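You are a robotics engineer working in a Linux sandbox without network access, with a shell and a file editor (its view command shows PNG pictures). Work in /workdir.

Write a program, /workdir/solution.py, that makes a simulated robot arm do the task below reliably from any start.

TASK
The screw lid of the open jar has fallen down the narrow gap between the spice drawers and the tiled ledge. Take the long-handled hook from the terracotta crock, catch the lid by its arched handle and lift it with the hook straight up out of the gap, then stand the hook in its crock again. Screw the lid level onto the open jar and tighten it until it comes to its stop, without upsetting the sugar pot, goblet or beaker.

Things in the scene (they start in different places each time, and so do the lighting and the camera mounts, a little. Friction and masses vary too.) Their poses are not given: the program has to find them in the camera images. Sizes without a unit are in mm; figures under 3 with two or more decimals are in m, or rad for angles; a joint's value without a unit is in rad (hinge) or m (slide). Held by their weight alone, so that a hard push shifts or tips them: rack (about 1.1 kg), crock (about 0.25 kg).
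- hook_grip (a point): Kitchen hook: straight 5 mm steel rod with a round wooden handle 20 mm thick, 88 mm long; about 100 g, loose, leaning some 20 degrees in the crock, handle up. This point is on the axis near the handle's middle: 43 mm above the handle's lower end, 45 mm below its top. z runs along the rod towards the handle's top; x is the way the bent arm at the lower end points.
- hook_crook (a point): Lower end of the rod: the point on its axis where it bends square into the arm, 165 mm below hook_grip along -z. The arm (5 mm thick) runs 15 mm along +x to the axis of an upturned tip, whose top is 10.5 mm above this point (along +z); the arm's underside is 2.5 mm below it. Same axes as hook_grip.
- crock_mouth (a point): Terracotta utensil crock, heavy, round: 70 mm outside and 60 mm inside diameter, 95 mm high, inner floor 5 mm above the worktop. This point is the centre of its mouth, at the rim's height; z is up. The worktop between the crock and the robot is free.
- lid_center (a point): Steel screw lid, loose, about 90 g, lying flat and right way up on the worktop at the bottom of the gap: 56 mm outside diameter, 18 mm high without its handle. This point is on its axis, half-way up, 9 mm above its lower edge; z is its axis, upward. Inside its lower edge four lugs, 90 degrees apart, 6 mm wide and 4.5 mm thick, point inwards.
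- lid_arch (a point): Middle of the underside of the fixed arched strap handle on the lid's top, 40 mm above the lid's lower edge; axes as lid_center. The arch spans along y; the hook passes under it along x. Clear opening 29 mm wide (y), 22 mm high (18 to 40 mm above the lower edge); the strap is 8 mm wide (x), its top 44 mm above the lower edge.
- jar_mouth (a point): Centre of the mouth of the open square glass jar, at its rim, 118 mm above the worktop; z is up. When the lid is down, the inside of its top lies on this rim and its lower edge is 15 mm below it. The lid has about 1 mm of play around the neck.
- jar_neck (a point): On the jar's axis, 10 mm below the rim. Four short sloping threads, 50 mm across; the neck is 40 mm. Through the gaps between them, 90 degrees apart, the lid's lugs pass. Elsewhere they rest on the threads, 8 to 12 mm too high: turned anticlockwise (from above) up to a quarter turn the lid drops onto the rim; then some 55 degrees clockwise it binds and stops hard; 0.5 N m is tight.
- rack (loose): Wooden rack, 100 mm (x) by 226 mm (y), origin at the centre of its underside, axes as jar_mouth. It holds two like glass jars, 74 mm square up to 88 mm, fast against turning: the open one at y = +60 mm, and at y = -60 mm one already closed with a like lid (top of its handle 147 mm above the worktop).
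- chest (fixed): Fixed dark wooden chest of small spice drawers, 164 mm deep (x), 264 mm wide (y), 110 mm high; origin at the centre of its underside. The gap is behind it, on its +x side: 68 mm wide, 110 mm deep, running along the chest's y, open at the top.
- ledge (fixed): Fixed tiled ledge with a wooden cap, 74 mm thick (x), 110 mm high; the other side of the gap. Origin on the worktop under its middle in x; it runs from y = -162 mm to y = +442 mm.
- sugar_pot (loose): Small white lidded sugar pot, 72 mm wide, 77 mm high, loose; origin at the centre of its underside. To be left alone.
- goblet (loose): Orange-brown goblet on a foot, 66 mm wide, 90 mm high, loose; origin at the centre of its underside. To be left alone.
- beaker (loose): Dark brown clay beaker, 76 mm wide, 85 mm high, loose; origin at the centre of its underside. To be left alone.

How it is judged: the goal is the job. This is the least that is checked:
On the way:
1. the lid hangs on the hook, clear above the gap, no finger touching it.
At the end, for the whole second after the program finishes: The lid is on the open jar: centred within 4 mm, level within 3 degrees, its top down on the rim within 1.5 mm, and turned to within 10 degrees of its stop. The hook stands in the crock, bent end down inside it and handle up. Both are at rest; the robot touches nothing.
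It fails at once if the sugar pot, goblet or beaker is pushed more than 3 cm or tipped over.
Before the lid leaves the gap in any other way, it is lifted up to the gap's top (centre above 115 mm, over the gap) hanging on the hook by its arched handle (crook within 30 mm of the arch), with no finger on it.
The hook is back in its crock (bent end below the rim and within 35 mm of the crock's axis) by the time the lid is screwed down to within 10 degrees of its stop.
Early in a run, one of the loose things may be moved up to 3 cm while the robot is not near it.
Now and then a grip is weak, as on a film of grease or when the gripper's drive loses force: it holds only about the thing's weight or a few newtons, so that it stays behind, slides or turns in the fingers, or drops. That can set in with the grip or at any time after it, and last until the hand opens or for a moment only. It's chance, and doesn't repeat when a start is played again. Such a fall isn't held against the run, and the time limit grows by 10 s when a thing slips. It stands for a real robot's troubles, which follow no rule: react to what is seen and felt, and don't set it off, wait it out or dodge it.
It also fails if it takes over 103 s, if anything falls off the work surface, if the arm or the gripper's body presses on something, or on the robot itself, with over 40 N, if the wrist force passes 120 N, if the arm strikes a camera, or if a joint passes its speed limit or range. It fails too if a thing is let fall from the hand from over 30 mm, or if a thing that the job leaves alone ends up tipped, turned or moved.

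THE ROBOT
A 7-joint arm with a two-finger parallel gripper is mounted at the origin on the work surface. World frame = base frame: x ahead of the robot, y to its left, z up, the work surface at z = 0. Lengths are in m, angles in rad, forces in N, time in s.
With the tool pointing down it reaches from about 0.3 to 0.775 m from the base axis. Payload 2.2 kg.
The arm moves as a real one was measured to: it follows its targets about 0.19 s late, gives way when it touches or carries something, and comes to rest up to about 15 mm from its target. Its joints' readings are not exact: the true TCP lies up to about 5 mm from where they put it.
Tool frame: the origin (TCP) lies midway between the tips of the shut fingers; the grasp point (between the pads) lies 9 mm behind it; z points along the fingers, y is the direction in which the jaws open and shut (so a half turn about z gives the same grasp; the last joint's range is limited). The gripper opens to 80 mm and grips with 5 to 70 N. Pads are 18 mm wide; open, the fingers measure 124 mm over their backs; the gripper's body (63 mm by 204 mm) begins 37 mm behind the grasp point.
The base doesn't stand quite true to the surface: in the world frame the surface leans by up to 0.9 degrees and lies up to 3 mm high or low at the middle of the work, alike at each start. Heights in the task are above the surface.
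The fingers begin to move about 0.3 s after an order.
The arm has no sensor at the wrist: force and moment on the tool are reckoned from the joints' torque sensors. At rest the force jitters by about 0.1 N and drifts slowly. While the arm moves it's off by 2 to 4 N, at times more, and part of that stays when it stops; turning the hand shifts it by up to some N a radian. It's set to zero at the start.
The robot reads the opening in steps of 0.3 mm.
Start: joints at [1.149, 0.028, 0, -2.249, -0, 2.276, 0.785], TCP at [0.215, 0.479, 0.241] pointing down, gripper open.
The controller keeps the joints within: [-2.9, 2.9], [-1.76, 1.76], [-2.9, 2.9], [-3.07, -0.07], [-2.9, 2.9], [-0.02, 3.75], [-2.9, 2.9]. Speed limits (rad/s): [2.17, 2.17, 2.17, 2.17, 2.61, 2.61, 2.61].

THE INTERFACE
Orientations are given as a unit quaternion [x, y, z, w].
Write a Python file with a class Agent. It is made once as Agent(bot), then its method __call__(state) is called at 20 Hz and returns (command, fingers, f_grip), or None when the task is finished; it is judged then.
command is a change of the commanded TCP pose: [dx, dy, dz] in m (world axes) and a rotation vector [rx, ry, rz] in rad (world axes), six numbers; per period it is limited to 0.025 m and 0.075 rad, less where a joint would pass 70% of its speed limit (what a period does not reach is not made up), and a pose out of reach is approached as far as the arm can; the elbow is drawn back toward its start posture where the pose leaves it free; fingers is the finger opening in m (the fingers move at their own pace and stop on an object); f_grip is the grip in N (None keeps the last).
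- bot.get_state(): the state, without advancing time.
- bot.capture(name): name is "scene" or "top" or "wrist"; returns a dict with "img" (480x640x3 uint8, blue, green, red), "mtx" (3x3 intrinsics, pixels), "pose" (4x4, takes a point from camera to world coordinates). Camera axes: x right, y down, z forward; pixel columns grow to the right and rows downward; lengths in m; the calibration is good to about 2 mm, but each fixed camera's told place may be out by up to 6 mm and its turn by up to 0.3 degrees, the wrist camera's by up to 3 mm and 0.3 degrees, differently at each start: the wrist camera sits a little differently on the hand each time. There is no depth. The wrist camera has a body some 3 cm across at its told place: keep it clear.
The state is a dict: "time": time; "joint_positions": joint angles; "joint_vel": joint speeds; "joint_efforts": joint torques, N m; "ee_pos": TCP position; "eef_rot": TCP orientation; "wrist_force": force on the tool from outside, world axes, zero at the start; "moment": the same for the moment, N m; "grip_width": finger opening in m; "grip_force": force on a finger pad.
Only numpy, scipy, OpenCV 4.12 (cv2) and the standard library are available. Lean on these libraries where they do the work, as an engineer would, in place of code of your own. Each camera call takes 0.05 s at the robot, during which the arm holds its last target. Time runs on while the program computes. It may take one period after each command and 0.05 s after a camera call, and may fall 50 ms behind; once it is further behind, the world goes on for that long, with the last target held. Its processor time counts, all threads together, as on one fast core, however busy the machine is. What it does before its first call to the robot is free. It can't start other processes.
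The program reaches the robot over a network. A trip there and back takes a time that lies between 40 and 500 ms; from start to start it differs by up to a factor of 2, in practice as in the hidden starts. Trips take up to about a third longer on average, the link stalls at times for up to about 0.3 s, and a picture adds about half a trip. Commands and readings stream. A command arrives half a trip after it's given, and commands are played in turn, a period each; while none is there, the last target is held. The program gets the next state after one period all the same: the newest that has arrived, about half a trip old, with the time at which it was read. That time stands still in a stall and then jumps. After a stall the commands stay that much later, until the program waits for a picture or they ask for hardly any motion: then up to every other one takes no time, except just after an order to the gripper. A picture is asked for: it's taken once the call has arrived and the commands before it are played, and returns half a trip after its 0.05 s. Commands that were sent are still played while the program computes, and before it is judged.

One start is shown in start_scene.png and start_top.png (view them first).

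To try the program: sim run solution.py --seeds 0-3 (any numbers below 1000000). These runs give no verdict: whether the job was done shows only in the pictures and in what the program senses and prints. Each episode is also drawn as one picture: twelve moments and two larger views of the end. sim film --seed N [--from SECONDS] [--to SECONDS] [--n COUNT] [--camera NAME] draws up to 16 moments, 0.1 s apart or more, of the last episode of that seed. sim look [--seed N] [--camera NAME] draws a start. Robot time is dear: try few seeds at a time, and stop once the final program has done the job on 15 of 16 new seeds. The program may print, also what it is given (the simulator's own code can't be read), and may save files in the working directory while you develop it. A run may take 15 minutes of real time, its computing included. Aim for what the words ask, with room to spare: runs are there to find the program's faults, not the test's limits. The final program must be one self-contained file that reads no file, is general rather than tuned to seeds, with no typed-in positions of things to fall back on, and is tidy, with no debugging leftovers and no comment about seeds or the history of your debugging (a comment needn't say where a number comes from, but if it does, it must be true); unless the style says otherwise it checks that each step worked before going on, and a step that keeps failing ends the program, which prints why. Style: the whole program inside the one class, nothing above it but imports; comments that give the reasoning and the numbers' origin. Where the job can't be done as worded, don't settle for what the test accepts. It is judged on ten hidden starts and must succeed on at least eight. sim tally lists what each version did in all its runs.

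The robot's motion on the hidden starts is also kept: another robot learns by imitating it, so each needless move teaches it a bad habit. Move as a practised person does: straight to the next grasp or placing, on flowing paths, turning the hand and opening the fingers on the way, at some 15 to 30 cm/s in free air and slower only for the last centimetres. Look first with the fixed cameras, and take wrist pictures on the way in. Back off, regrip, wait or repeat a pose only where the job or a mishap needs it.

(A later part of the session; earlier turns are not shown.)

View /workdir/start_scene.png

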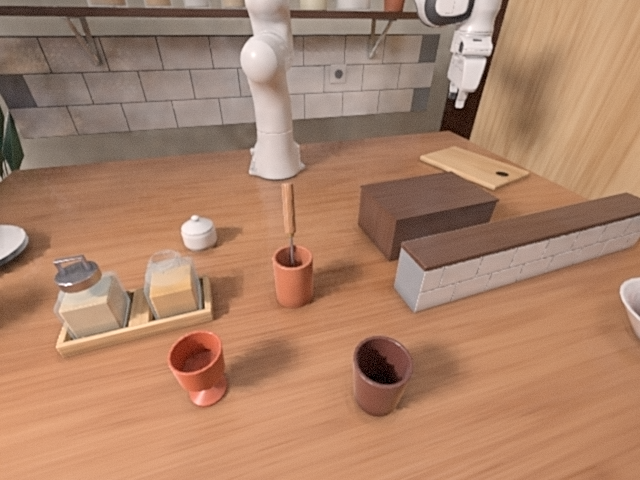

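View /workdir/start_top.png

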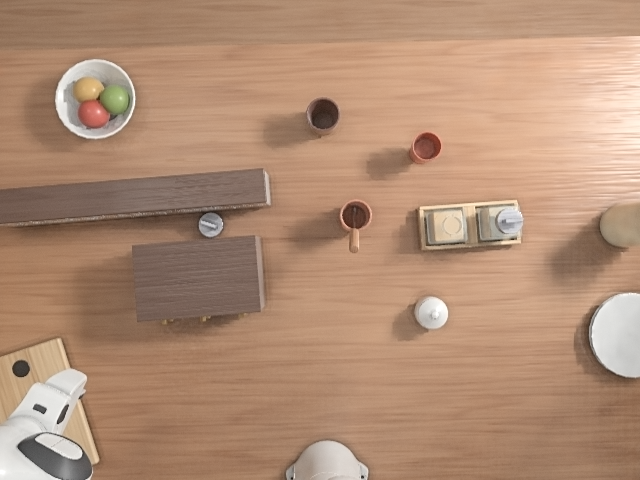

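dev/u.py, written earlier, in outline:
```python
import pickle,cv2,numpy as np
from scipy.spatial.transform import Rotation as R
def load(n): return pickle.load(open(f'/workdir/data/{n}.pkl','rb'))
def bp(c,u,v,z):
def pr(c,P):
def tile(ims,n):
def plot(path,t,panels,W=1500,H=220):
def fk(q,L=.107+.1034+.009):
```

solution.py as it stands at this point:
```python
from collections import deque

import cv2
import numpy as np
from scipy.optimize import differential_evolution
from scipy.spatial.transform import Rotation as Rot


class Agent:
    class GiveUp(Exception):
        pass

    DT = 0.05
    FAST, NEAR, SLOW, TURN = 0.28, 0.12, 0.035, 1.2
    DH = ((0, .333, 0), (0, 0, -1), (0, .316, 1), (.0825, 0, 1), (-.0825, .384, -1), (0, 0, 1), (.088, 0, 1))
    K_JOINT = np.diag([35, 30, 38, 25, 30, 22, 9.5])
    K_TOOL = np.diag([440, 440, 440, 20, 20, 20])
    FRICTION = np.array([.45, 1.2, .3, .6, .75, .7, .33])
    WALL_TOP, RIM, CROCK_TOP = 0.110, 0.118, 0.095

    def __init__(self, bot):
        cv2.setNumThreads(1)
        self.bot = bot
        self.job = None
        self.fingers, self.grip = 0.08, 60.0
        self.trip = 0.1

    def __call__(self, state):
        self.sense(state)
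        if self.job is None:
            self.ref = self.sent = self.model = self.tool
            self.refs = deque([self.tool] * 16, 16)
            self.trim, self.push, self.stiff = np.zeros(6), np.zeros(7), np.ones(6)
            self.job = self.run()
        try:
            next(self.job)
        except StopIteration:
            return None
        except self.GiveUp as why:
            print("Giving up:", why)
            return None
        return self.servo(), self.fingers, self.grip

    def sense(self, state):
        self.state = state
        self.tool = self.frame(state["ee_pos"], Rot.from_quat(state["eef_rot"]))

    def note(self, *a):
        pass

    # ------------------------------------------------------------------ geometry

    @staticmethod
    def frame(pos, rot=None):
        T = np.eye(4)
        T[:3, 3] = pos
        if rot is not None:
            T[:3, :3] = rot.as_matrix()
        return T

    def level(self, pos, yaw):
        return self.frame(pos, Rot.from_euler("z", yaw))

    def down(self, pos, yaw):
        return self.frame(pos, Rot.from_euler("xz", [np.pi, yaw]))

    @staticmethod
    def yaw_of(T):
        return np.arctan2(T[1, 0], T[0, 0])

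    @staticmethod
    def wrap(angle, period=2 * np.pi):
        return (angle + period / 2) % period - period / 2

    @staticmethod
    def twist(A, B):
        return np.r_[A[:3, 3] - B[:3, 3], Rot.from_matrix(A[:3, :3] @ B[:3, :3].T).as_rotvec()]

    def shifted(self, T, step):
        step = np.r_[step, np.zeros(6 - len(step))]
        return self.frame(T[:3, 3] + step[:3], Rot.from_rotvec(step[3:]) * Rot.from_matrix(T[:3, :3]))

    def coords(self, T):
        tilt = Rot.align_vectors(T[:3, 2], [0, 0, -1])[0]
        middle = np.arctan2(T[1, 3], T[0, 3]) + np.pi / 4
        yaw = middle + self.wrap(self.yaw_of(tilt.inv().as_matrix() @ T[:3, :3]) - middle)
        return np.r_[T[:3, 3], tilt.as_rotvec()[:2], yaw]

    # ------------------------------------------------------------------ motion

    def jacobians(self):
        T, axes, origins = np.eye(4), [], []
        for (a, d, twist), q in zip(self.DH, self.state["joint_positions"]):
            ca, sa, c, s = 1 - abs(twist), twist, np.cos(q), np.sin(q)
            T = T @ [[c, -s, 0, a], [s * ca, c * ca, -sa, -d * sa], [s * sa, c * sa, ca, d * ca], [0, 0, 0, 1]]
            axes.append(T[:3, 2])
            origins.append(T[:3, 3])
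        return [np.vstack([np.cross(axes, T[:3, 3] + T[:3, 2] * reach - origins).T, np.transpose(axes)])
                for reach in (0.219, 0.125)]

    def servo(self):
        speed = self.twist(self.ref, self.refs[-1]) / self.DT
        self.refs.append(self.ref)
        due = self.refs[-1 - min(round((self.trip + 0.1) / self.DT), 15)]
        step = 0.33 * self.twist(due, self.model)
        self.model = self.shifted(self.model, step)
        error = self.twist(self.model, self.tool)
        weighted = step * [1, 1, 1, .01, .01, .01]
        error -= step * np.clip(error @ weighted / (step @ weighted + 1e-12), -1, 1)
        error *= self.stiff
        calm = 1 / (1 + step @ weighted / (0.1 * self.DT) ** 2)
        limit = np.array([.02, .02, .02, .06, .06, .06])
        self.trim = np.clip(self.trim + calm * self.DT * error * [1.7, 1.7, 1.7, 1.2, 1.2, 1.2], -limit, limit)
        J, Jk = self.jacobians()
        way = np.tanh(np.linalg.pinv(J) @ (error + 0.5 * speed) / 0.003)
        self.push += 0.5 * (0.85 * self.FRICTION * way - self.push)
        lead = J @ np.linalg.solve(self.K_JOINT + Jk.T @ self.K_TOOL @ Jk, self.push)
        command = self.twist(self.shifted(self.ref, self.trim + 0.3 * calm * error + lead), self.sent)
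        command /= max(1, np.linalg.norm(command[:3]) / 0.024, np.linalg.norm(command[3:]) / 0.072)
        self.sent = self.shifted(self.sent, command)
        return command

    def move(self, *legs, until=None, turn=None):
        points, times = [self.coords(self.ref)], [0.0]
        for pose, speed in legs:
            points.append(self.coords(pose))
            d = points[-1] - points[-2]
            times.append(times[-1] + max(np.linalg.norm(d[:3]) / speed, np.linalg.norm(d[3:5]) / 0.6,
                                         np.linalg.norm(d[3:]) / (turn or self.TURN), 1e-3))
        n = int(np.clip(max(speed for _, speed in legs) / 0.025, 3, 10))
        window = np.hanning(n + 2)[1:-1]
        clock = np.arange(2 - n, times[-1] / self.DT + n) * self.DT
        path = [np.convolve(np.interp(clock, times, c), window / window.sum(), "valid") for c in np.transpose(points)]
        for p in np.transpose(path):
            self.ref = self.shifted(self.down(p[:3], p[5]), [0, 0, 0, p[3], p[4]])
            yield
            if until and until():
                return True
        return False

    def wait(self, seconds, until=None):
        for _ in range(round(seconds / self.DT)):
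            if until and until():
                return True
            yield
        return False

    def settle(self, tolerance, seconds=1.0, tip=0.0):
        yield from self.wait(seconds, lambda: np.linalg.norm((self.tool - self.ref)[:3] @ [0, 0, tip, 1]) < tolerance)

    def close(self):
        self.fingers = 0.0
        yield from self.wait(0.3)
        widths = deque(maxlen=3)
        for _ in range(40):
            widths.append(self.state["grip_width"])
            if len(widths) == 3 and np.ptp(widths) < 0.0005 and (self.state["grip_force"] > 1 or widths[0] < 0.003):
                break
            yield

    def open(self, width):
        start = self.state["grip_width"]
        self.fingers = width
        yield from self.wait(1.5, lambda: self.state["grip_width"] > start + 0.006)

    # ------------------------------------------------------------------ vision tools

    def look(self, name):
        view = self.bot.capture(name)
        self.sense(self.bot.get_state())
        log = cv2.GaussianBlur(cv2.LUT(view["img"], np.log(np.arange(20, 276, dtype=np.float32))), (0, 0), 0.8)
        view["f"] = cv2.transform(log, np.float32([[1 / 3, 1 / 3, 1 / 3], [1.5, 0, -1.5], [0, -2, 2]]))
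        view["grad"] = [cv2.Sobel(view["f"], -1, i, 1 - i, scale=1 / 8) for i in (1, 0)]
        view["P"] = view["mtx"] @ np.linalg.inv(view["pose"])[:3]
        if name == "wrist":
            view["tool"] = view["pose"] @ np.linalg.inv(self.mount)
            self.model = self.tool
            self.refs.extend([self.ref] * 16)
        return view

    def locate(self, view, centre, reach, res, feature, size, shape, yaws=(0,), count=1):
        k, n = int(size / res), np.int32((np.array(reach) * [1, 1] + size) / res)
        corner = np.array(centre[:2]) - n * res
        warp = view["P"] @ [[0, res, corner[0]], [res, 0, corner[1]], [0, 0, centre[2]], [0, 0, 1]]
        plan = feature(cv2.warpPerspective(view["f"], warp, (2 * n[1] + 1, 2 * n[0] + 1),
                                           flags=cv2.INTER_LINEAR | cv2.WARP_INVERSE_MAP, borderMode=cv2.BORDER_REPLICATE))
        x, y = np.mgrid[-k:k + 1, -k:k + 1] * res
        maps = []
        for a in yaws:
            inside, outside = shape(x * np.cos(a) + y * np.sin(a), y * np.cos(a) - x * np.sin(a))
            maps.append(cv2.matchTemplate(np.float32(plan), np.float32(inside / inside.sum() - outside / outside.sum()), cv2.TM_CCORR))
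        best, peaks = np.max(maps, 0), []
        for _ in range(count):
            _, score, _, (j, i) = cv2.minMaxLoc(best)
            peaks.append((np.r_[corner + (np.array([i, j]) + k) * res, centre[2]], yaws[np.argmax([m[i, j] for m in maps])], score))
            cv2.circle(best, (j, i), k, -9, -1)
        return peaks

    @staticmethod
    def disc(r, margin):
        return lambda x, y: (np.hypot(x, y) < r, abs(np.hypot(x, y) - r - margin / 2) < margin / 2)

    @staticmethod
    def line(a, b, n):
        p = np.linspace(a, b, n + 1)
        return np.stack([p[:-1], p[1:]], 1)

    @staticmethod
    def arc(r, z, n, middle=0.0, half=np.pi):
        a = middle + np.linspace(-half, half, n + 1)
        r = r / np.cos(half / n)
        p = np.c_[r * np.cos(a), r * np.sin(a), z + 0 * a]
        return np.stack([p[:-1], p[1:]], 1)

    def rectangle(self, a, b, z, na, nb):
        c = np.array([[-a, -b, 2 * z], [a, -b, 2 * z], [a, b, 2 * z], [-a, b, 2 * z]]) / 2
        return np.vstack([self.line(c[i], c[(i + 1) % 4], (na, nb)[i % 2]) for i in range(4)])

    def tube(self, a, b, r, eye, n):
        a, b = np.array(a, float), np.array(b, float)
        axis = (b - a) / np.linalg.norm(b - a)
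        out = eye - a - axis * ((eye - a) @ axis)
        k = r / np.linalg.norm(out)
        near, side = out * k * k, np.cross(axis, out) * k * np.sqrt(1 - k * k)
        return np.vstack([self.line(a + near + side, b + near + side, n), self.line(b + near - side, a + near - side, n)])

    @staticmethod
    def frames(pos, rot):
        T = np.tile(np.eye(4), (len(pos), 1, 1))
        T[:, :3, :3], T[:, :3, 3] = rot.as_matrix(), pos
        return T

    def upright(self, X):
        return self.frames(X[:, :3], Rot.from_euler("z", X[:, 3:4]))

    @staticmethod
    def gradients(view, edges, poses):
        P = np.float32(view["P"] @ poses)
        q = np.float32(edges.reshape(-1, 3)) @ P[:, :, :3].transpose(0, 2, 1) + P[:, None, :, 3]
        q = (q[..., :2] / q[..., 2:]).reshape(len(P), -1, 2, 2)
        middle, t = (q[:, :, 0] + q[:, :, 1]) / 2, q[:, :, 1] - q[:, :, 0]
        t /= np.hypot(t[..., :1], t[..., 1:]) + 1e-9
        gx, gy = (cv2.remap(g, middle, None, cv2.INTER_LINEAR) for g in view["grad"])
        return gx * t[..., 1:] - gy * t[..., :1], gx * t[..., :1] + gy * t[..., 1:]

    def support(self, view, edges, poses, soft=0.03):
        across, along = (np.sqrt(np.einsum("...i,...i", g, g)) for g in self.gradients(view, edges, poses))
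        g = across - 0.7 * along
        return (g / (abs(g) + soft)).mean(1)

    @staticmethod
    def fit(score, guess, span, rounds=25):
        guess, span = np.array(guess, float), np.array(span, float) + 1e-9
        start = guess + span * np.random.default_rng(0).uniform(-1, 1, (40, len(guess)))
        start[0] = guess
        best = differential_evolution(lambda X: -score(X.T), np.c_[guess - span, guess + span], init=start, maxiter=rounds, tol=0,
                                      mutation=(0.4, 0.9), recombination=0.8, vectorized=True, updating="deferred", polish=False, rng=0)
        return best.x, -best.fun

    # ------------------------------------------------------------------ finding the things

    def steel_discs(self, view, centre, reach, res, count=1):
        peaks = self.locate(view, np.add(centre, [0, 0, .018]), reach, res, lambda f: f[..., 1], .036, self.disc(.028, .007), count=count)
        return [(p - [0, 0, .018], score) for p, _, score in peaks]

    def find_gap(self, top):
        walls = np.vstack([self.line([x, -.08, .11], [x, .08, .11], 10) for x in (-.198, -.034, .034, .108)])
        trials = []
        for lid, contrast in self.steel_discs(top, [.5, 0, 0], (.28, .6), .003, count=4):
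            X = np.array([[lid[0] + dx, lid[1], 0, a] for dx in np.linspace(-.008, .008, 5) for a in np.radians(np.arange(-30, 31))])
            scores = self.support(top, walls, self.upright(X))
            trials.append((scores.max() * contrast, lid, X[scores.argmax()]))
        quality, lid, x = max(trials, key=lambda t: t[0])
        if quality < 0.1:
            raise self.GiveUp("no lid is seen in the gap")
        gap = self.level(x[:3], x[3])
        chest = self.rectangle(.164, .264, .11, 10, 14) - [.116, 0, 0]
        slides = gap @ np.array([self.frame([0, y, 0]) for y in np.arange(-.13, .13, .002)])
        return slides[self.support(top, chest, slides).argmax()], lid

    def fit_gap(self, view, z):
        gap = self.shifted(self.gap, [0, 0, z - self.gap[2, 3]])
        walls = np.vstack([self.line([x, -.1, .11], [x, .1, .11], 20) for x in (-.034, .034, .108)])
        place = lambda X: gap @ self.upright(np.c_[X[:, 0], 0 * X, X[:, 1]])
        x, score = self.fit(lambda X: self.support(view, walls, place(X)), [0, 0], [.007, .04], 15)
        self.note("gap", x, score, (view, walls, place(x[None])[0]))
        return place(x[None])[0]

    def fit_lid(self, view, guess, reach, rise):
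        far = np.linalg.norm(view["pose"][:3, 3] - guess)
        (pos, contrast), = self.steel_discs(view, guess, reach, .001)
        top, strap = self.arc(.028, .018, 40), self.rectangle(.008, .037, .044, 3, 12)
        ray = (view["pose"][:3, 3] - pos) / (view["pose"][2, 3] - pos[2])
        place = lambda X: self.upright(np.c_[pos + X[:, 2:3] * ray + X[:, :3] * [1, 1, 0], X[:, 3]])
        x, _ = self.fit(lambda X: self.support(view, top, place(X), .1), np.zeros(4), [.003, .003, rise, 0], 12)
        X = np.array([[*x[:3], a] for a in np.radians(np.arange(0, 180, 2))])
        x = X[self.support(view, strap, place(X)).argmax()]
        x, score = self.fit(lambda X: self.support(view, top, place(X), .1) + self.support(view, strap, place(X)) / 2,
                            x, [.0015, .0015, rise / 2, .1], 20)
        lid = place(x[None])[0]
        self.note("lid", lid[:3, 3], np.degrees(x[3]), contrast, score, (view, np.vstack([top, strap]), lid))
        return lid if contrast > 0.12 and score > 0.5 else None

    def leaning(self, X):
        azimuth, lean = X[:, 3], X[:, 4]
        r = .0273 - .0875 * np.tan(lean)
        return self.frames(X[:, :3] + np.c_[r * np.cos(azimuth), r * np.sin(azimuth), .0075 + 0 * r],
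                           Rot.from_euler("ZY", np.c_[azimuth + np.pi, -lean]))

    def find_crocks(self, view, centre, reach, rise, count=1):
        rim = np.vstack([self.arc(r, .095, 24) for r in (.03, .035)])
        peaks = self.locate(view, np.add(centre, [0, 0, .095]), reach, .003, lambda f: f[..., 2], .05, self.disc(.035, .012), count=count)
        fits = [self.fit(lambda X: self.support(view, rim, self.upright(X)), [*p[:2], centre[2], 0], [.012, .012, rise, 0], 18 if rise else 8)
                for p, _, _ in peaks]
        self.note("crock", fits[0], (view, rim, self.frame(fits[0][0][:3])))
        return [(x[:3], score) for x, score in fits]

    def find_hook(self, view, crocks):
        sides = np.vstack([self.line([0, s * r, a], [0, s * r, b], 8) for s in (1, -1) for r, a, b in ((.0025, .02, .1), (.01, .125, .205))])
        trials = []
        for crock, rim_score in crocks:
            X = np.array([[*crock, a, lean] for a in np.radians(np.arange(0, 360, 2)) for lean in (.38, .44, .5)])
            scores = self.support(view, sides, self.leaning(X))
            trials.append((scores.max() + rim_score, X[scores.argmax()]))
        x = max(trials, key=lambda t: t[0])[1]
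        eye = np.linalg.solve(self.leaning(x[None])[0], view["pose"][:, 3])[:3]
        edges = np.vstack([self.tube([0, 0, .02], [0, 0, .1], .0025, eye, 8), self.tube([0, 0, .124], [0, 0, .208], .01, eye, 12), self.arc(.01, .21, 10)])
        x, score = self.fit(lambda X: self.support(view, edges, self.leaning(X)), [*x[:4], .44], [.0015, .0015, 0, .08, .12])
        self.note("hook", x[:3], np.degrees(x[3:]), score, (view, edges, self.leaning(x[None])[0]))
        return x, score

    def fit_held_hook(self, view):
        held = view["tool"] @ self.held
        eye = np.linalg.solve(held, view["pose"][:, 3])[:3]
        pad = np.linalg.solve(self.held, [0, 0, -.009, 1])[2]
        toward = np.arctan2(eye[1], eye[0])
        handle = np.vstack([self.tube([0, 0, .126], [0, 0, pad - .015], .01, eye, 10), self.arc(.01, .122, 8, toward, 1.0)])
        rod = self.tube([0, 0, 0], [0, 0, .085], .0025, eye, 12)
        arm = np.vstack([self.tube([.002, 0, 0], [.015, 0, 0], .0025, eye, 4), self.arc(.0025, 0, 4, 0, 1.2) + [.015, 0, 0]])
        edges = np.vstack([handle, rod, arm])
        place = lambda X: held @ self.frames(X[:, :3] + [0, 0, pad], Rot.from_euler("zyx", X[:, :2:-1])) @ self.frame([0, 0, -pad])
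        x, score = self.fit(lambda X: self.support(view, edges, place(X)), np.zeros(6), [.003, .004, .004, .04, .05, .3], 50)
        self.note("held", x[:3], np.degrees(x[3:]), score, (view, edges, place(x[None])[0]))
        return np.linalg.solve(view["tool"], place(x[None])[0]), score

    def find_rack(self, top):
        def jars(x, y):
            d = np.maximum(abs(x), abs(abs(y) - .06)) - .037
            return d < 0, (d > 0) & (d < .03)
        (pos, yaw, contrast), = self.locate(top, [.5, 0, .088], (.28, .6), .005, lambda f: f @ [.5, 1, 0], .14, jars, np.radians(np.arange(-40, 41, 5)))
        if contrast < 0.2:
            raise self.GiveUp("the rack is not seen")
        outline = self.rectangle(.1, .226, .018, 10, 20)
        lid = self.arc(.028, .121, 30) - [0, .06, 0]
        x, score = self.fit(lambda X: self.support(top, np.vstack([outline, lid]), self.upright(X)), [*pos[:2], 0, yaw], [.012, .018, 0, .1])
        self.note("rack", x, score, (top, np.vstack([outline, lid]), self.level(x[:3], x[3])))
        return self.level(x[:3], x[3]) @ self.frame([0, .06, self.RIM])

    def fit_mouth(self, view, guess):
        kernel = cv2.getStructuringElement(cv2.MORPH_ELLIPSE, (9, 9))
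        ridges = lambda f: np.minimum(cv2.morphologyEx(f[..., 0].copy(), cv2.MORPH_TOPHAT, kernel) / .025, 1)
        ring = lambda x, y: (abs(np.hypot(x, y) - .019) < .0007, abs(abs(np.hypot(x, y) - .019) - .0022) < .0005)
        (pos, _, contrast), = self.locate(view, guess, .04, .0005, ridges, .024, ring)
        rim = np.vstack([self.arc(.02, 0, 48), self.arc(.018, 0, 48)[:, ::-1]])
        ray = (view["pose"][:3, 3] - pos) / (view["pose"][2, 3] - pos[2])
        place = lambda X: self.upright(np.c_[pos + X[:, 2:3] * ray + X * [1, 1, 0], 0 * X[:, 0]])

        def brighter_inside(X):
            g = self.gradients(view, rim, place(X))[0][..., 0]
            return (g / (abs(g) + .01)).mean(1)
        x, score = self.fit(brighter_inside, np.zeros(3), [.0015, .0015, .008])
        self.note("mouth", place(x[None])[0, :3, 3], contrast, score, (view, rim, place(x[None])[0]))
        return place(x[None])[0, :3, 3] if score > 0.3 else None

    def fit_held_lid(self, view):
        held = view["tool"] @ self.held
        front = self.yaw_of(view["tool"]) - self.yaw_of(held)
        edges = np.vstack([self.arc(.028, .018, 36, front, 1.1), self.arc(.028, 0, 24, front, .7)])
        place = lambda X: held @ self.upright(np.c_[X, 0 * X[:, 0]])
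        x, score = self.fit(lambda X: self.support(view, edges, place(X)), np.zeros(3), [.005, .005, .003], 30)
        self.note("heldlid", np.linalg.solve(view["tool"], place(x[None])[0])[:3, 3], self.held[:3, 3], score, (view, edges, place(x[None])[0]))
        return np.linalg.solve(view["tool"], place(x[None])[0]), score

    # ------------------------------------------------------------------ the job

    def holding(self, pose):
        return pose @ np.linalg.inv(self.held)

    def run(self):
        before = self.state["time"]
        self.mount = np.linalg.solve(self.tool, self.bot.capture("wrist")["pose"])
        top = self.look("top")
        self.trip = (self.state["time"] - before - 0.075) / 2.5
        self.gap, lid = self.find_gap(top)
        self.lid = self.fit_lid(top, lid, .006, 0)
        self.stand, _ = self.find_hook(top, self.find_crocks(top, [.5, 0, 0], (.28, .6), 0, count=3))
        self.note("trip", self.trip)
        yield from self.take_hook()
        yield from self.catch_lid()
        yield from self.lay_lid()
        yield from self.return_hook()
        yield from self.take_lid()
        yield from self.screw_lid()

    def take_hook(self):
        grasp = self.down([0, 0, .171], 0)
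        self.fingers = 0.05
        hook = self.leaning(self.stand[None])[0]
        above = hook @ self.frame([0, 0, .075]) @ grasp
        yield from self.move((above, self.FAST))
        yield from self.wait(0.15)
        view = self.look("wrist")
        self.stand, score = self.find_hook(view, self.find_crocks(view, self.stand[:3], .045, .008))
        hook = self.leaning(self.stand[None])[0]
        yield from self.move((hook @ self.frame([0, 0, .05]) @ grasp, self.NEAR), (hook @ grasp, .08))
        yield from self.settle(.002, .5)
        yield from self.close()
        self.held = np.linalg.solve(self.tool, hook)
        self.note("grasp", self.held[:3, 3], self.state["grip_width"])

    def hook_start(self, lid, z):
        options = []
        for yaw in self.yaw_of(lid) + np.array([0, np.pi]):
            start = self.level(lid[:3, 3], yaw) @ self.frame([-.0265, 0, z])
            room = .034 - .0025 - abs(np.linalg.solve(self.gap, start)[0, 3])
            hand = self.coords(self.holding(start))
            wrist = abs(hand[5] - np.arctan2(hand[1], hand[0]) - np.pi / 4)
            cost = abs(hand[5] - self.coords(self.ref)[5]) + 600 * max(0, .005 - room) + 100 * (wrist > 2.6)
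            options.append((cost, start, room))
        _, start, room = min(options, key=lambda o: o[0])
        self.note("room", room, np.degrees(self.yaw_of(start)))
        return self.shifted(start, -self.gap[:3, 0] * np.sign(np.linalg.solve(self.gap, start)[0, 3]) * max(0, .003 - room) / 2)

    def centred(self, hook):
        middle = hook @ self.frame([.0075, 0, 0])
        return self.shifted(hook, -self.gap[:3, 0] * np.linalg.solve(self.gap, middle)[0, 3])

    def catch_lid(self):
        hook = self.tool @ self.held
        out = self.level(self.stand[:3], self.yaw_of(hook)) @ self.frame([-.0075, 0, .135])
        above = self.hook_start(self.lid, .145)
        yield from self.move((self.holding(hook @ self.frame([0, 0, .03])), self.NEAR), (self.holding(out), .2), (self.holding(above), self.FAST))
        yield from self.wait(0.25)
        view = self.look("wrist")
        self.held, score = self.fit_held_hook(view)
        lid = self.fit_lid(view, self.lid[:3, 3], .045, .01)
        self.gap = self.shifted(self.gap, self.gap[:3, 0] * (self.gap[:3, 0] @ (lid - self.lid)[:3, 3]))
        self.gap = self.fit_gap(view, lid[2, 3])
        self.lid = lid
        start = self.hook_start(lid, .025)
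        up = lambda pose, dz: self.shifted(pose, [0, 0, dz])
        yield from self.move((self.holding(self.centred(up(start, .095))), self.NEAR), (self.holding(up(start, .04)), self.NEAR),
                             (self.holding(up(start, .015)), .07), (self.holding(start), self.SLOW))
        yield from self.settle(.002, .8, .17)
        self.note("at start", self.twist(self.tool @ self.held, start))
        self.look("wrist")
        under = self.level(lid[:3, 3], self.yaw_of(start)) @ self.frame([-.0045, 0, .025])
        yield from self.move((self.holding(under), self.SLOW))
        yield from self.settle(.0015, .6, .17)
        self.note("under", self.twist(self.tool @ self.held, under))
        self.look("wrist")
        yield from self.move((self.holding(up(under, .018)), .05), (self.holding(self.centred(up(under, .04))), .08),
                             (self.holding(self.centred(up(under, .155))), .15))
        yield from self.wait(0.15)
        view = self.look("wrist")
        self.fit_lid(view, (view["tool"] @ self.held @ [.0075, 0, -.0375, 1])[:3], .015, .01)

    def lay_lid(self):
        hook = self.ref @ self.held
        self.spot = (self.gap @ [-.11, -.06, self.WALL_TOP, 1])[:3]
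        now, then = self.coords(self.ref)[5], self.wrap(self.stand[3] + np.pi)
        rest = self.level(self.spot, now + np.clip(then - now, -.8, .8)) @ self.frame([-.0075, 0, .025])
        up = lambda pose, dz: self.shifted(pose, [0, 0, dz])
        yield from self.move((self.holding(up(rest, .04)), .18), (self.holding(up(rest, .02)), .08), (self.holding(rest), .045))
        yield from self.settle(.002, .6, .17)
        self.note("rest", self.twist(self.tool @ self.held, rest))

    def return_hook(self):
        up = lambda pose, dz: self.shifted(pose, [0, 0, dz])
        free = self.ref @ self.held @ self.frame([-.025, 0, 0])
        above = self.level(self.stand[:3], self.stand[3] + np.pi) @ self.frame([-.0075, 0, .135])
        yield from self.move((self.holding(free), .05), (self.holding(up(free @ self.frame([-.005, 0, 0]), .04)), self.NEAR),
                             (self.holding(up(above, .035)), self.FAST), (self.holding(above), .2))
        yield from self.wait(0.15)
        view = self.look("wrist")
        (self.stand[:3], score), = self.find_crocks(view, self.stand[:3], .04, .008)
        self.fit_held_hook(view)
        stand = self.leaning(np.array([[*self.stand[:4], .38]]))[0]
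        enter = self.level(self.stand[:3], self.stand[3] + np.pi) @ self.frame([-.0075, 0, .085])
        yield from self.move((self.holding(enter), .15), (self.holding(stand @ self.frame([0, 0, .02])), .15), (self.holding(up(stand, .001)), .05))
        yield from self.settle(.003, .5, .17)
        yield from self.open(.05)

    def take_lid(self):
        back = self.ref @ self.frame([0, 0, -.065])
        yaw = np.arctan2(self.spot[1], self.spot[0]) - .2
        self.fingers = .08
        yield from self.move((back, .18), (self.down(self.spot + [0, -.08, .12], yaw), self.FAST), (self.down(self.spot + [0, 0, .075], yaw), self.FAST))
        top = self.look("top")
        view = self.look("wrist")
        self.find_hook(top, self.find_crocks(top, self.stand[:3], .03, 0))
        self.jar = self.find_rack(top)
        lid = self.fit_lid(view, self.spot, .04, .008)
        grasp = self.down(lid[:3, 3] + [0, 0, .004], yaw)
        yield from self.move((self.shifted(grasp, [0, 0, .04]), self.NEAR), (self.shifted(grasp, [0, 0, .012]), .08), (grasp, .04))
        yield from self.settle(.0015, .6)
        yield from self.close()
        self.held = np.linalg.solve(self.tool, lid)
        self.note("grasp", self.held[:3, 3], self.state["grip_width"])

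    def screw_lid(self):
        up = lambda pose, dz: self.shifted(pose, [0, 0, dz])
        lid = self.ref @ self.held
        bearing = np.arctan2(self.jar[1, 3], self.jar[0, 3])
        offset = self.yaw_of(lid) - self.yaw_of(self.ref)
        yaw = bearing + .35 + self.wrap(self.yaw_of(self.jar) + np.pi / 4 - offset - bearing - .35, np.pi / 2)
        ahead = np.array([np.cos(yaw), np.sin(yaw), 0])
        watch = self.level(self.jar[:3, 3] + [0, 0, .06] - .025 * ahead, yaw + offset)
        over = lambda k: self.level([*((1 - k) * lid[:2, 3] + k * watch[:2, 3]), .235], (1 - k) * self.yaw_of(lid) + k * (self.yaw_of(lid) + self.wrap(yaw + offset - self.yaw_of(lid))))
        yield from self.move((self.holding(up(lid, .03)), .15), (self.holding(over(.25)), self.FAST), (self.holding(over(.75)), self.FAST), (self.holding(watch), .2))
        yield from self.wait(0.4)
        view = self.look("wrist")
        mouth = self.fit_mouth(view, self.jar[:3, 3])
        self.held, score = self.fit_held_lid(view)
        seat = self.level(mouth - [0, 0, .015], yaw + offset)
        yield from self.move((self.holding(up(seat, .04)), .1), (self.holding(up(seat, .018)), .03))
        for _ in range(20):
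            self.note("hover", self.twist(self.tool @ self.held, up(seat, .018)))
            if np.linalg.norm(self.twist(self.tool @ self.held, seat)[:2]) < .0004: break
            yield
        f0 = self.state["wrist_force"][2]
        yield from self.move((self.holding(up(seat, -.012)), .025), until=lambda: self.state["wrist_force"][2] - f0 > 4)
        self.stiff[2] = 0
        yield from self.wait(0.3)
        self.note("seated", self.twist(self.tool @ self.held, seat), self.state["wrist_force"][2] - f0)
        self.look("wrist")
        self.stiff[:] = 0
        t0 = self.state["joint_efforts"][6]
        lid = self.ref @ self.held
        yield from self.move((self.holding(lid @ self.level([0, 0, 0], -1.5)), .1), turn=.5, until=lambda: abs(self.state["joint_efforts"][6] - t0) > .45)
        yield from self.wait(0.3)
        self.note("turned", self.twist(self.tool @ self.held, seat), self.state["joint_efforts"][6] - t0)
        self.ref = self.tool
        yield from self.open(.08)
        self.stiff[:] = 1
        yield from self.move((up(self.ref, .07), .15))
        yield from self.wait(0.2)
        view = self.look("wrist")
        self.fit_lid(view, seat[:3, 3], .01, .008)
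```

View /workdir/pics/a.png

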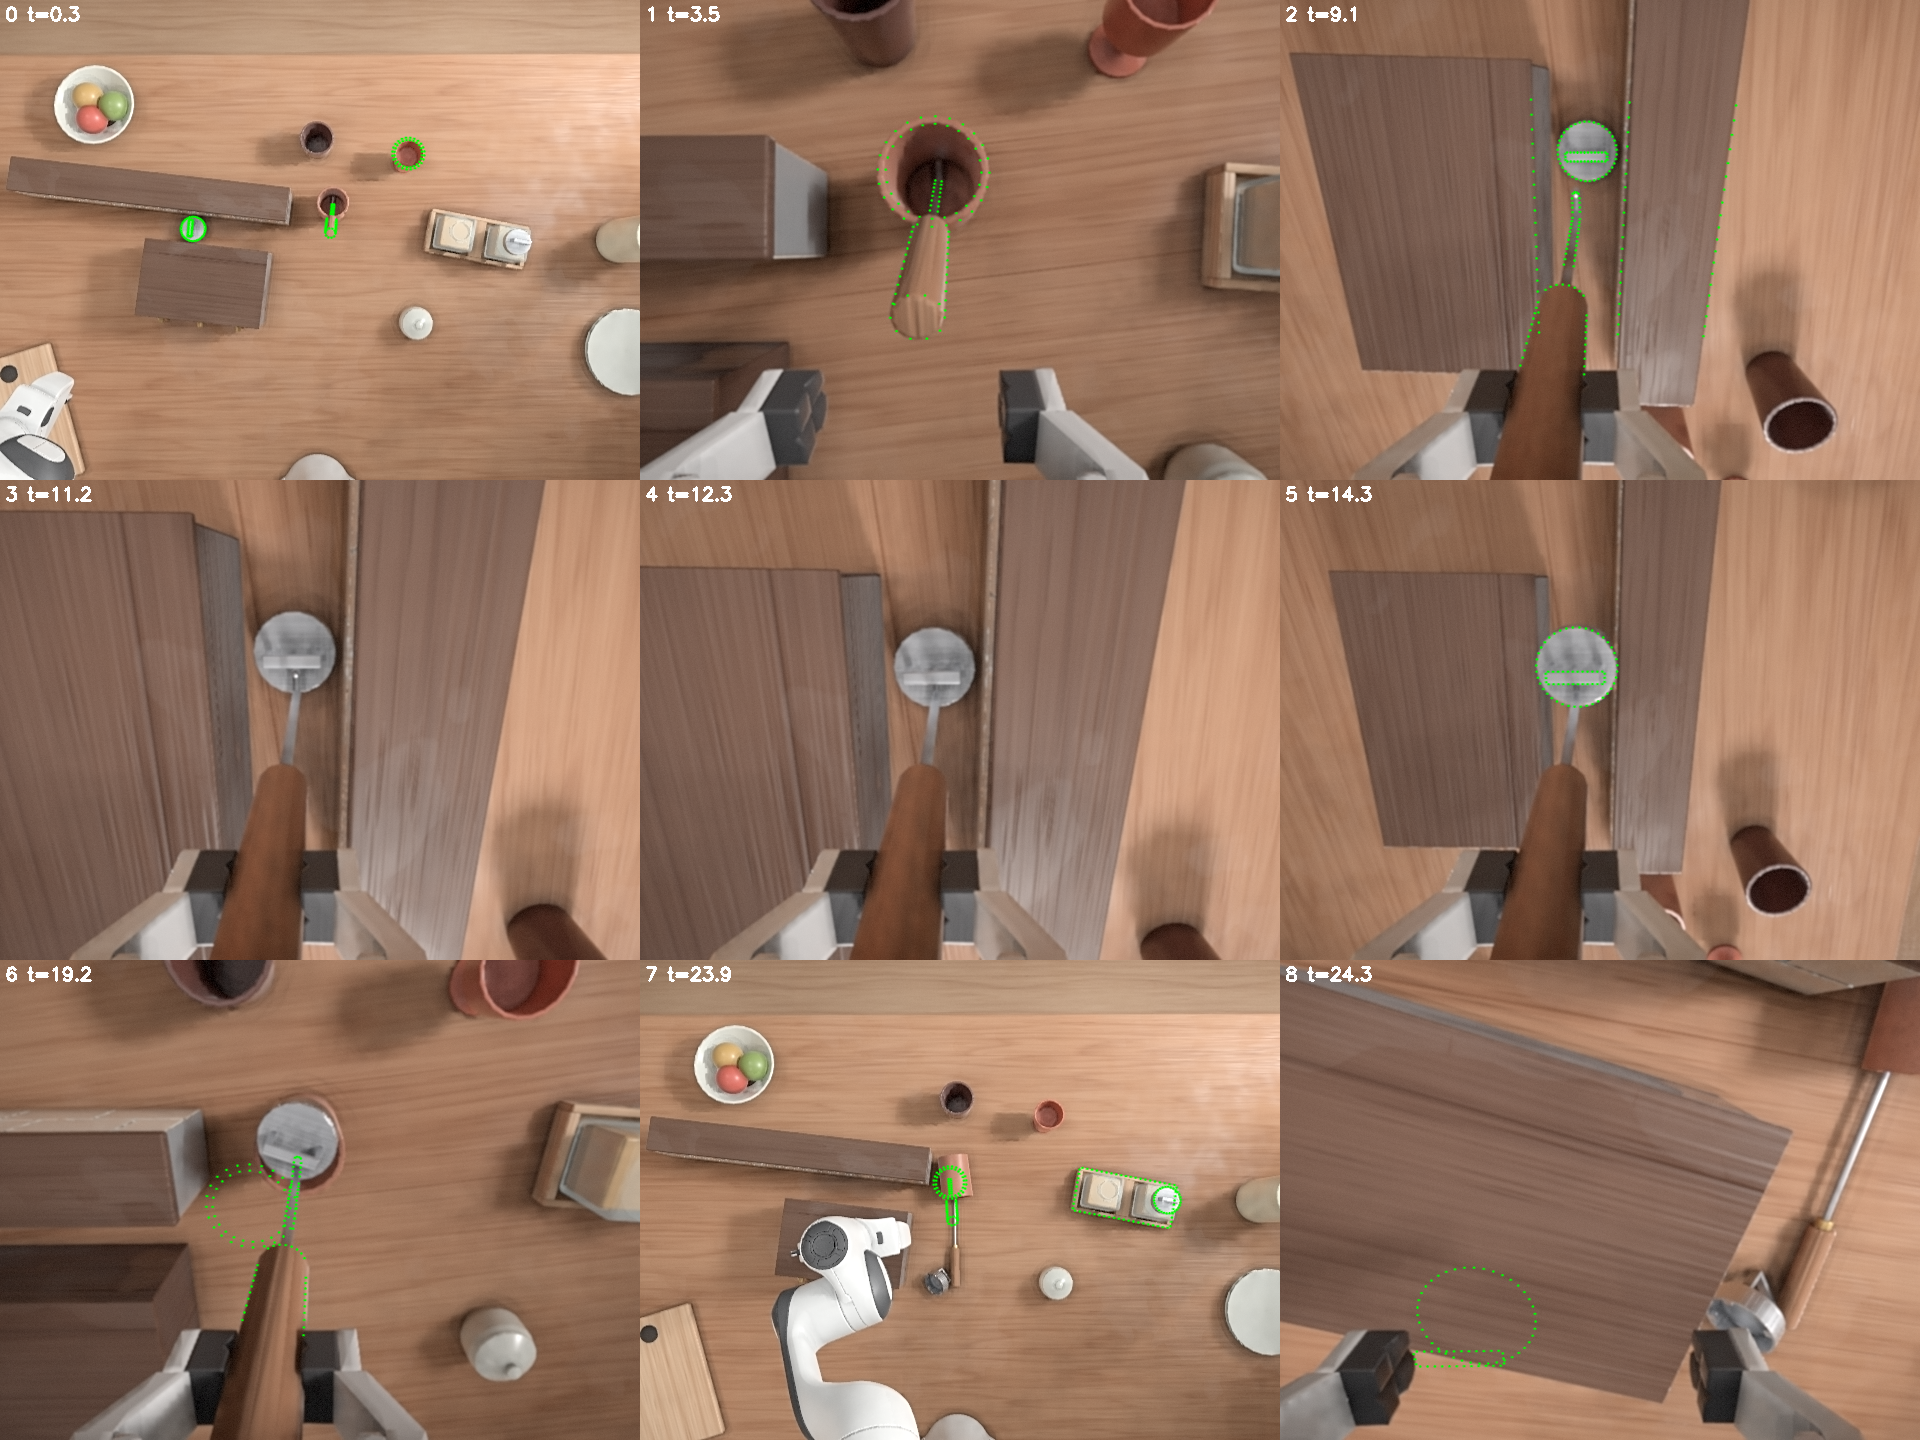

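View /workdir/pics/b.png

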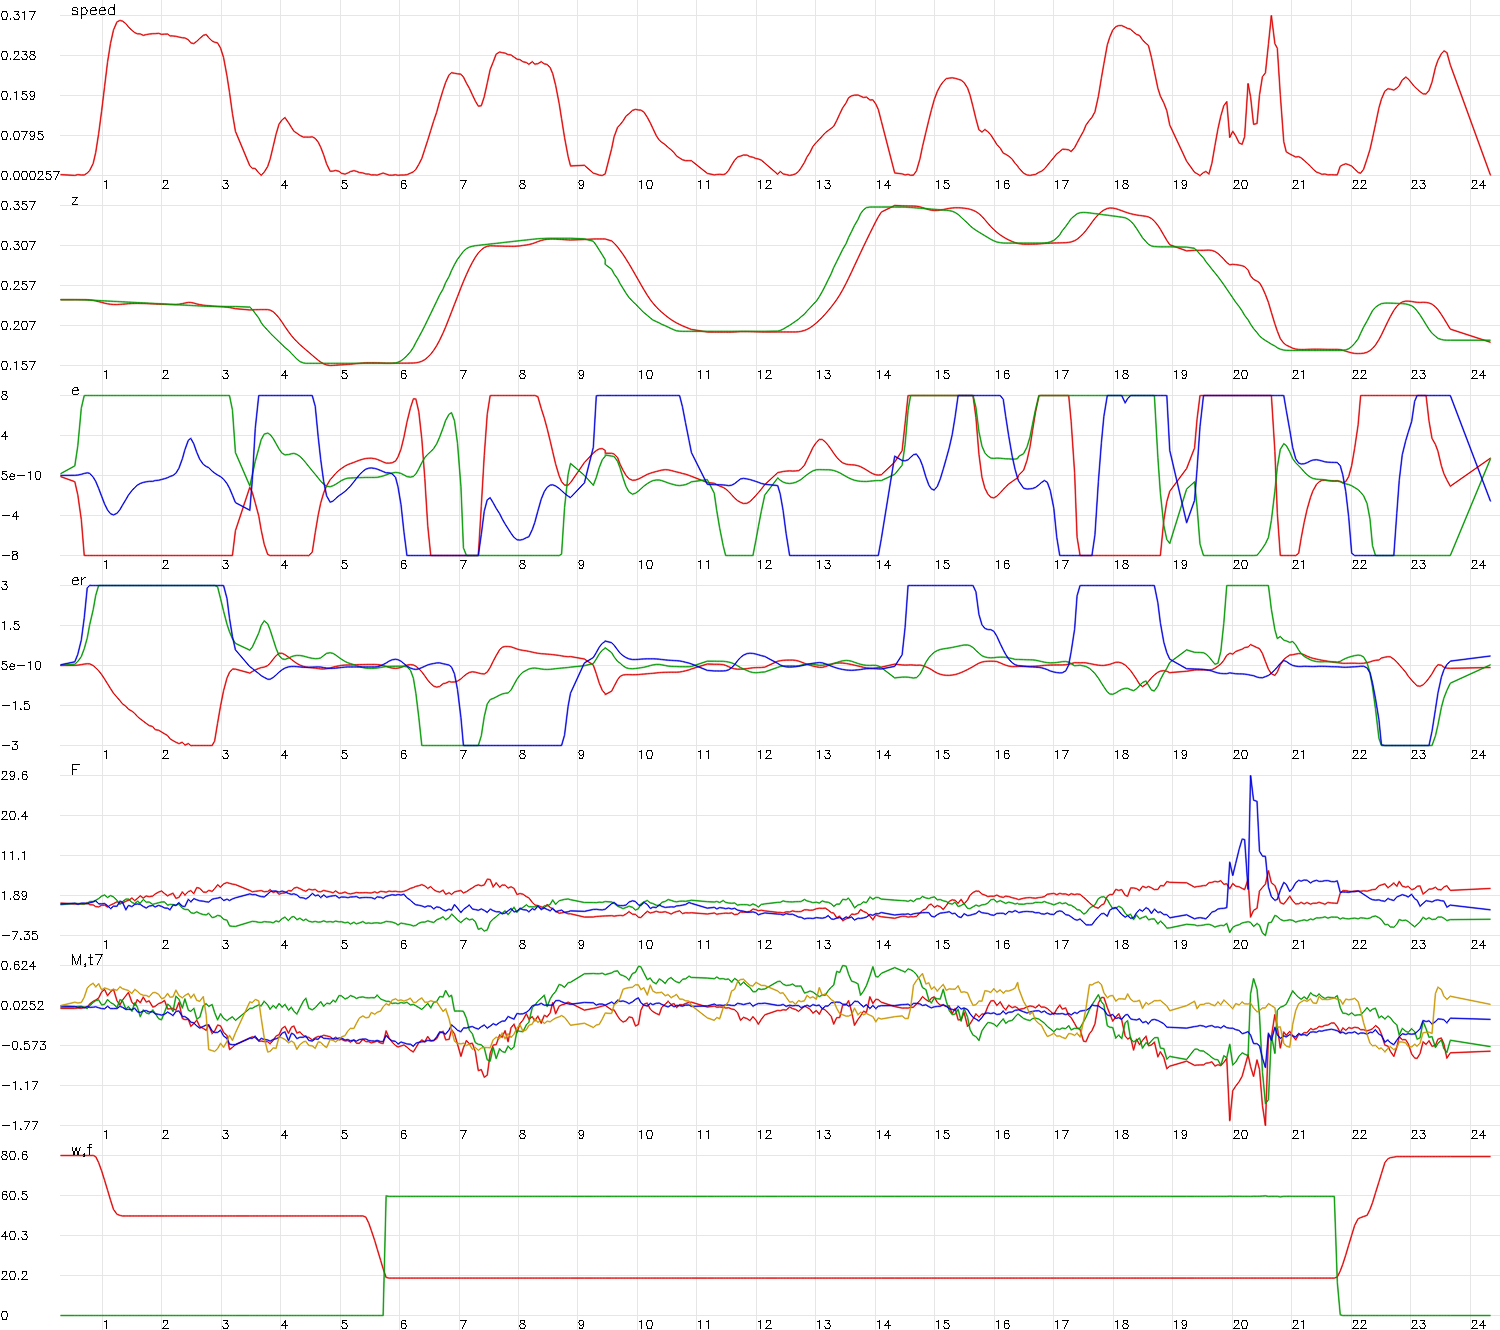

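```bash
cd /workdir; sim film --seed 0 --from 15.8 --to 18 --n 12 --camera scene; cd dev; cat >> u.py <<'E'
def zoom(v,edges,x,y,h,S=640,g=1):
    o=np.array([x-h,y-h]);im=cv2.warpAffine(v['img'],np.float32([[1,0,-o[0]],[0,1,-o[1]]]),(2*h,2*h));k=S/(2*h);im=cv2.resize(np.uint8(255*(im/255)**g),(S,S),interpolation=cv2.INTER_CUBIC)
    for e in edges:
        for p in pr(v,e.mean(1)): cv2.circle(im,tuple(np.int32(((p-o+.5)*k-.5)*16)),14,(0,255,0),-1,cv2.LINE_AA,4)
    return im
E
python3 -c "
from u import *
L,V,N=load('run_0')
E=lambda i:[e for n,k,e in N if k==i]
cv2.imwrite('../pics/a.png',tile([zoom(V[2],E(2),305,170,60),zoom(V[2],E(2),290,290,90),zoom(V[3],E(3),295,185,60),zoom(V[4],E(4),295,185,60),zoom(V[5],E(5),295,185,60),zoom(V[2],E(2),350,200,130)],3))"
```

View /workdir/pics/a.png

```text
picture: /workdir/pics/part_0_0.png
```

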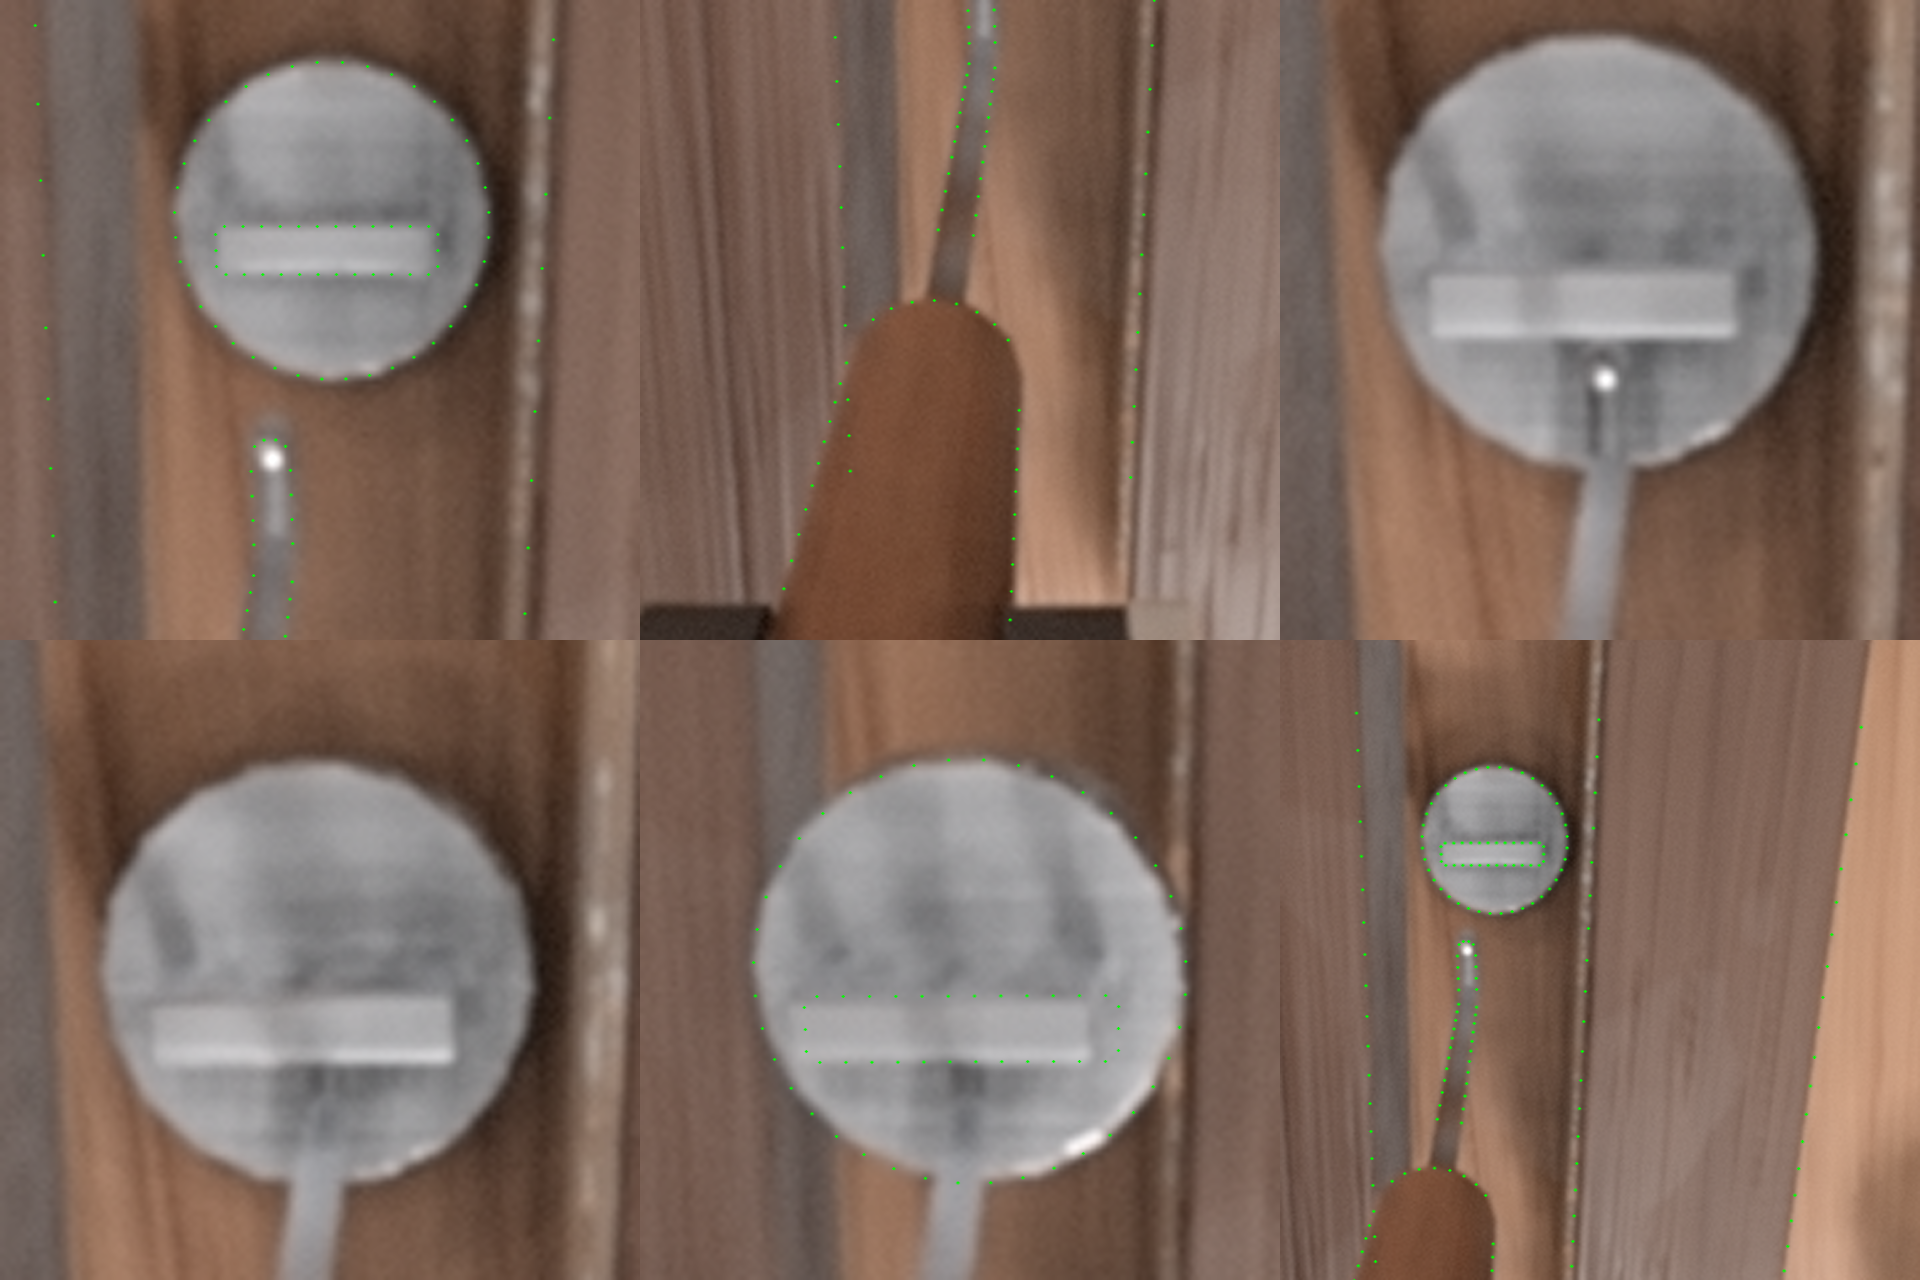

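```bash
cd /workdir; python3 - <<'E'
s=open('solution.py').read()
s=s.replace('''    @staticmethod
    def fit(score''','''    def contrast(self, view, edges, poses, channel, soft):
        g = self.gradients(view, edges, poses)[0][..., channel]
        return (g / (abs(g) + soft)).mean(1)

    @staticmethod
    def fit(score''')
s=s.replace('''        edges = np.vstack([handle, rod, arm])
''','''        steel = np.vstack([rod, arm])
        edges = np.vstack([handle, steel])
''')
s=s.replace('''self.fit(lambda X: self.support(view, edges, place(X)), np.zeros(6), [.003, .004, .004, .04, .05, .3], 50)''','''self.fit(lambda X: (self.support(view, handle, place(X)) + self.contrast(view, steel, place(X), 1, .06)) / 2, np.zeros(6), [.003, .004, .004, .04, .05, .3], 50)''')
s=s.replace("self.rectangle(.008, .037","self.rectangle(.008, .035")
s=s.replace("self.tube([0, 0, .126], [0, 0, pad - .015], .01, eye, 10), self.arc(.01, .122, 8, toward, 1.0)]","self.tube([0, 0, .126], [0, 0, pad - .015], .01, eye, 10), self.arc(.01, .122, 8, toward, 1.0)]")
open('solution.py','w').write(s)
E
cd dev; cat > t1.py <<'E'
from u import *
import sys;sys.path.insert(0,'..')
from solution import Agent
class B:
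    def capture(s,n): return dict(s.v)
    def get_state(s): return s.st
class A(Agent):
    E=[]
    def note(s,*a):
        if isinstance(a[-1],tuple) and isinstance(a[-1][0],dict):
            v,e,T=a[-1]; s.E.append(e@T[:3,:3].T+T[:3,3]); a=a[:-1]
        if not getattr(s,'quiet',0): print(*[round(float(x),4) if isinstance(x,(float,np.floating)) else x for x in a])
def get(v,L):
    b=B();b.v=v;b.st=L[0][0];a=A(b);a.E=[];a.refs=[];a.ref=None
    if v.get('tool') is not None:a.mount=np.linalg.solve(v['tool'],v['pose'])
    a.held=v.get('held');return a,a.look(v.get('name','top'))
if __name__=='__main__':
    L,V,N=load('run_0');a,v=get(V[2],L);a.fit_held_hook(v)
    eye=np.array([.08,0,.28]);T=(v['tool']@a.held)[None];print(a.gradients(v,a.tube([0,0,0],[0,0,.08],.0025,eye,2),T)[0])
    cv2.imwrite('../pics/a.png',tile([zoom(v,a.E,300,210,40),zoom(v,a.E,290,290,90)],2))
E
python3 t1.py
```

View /workdir/pics/a.png

```text
held [-0.003  -0.0006 -0.0001] [0.135  1.1919 9.8673] 0.6631
[[[-0.0054  0.1109 -0.0818]
  [-0.0834  0.0345 -0.0193]
  [-0.0358  0.0649 -0.0471]
  [ 0.0068  0.0922 -0.0675]]]
```

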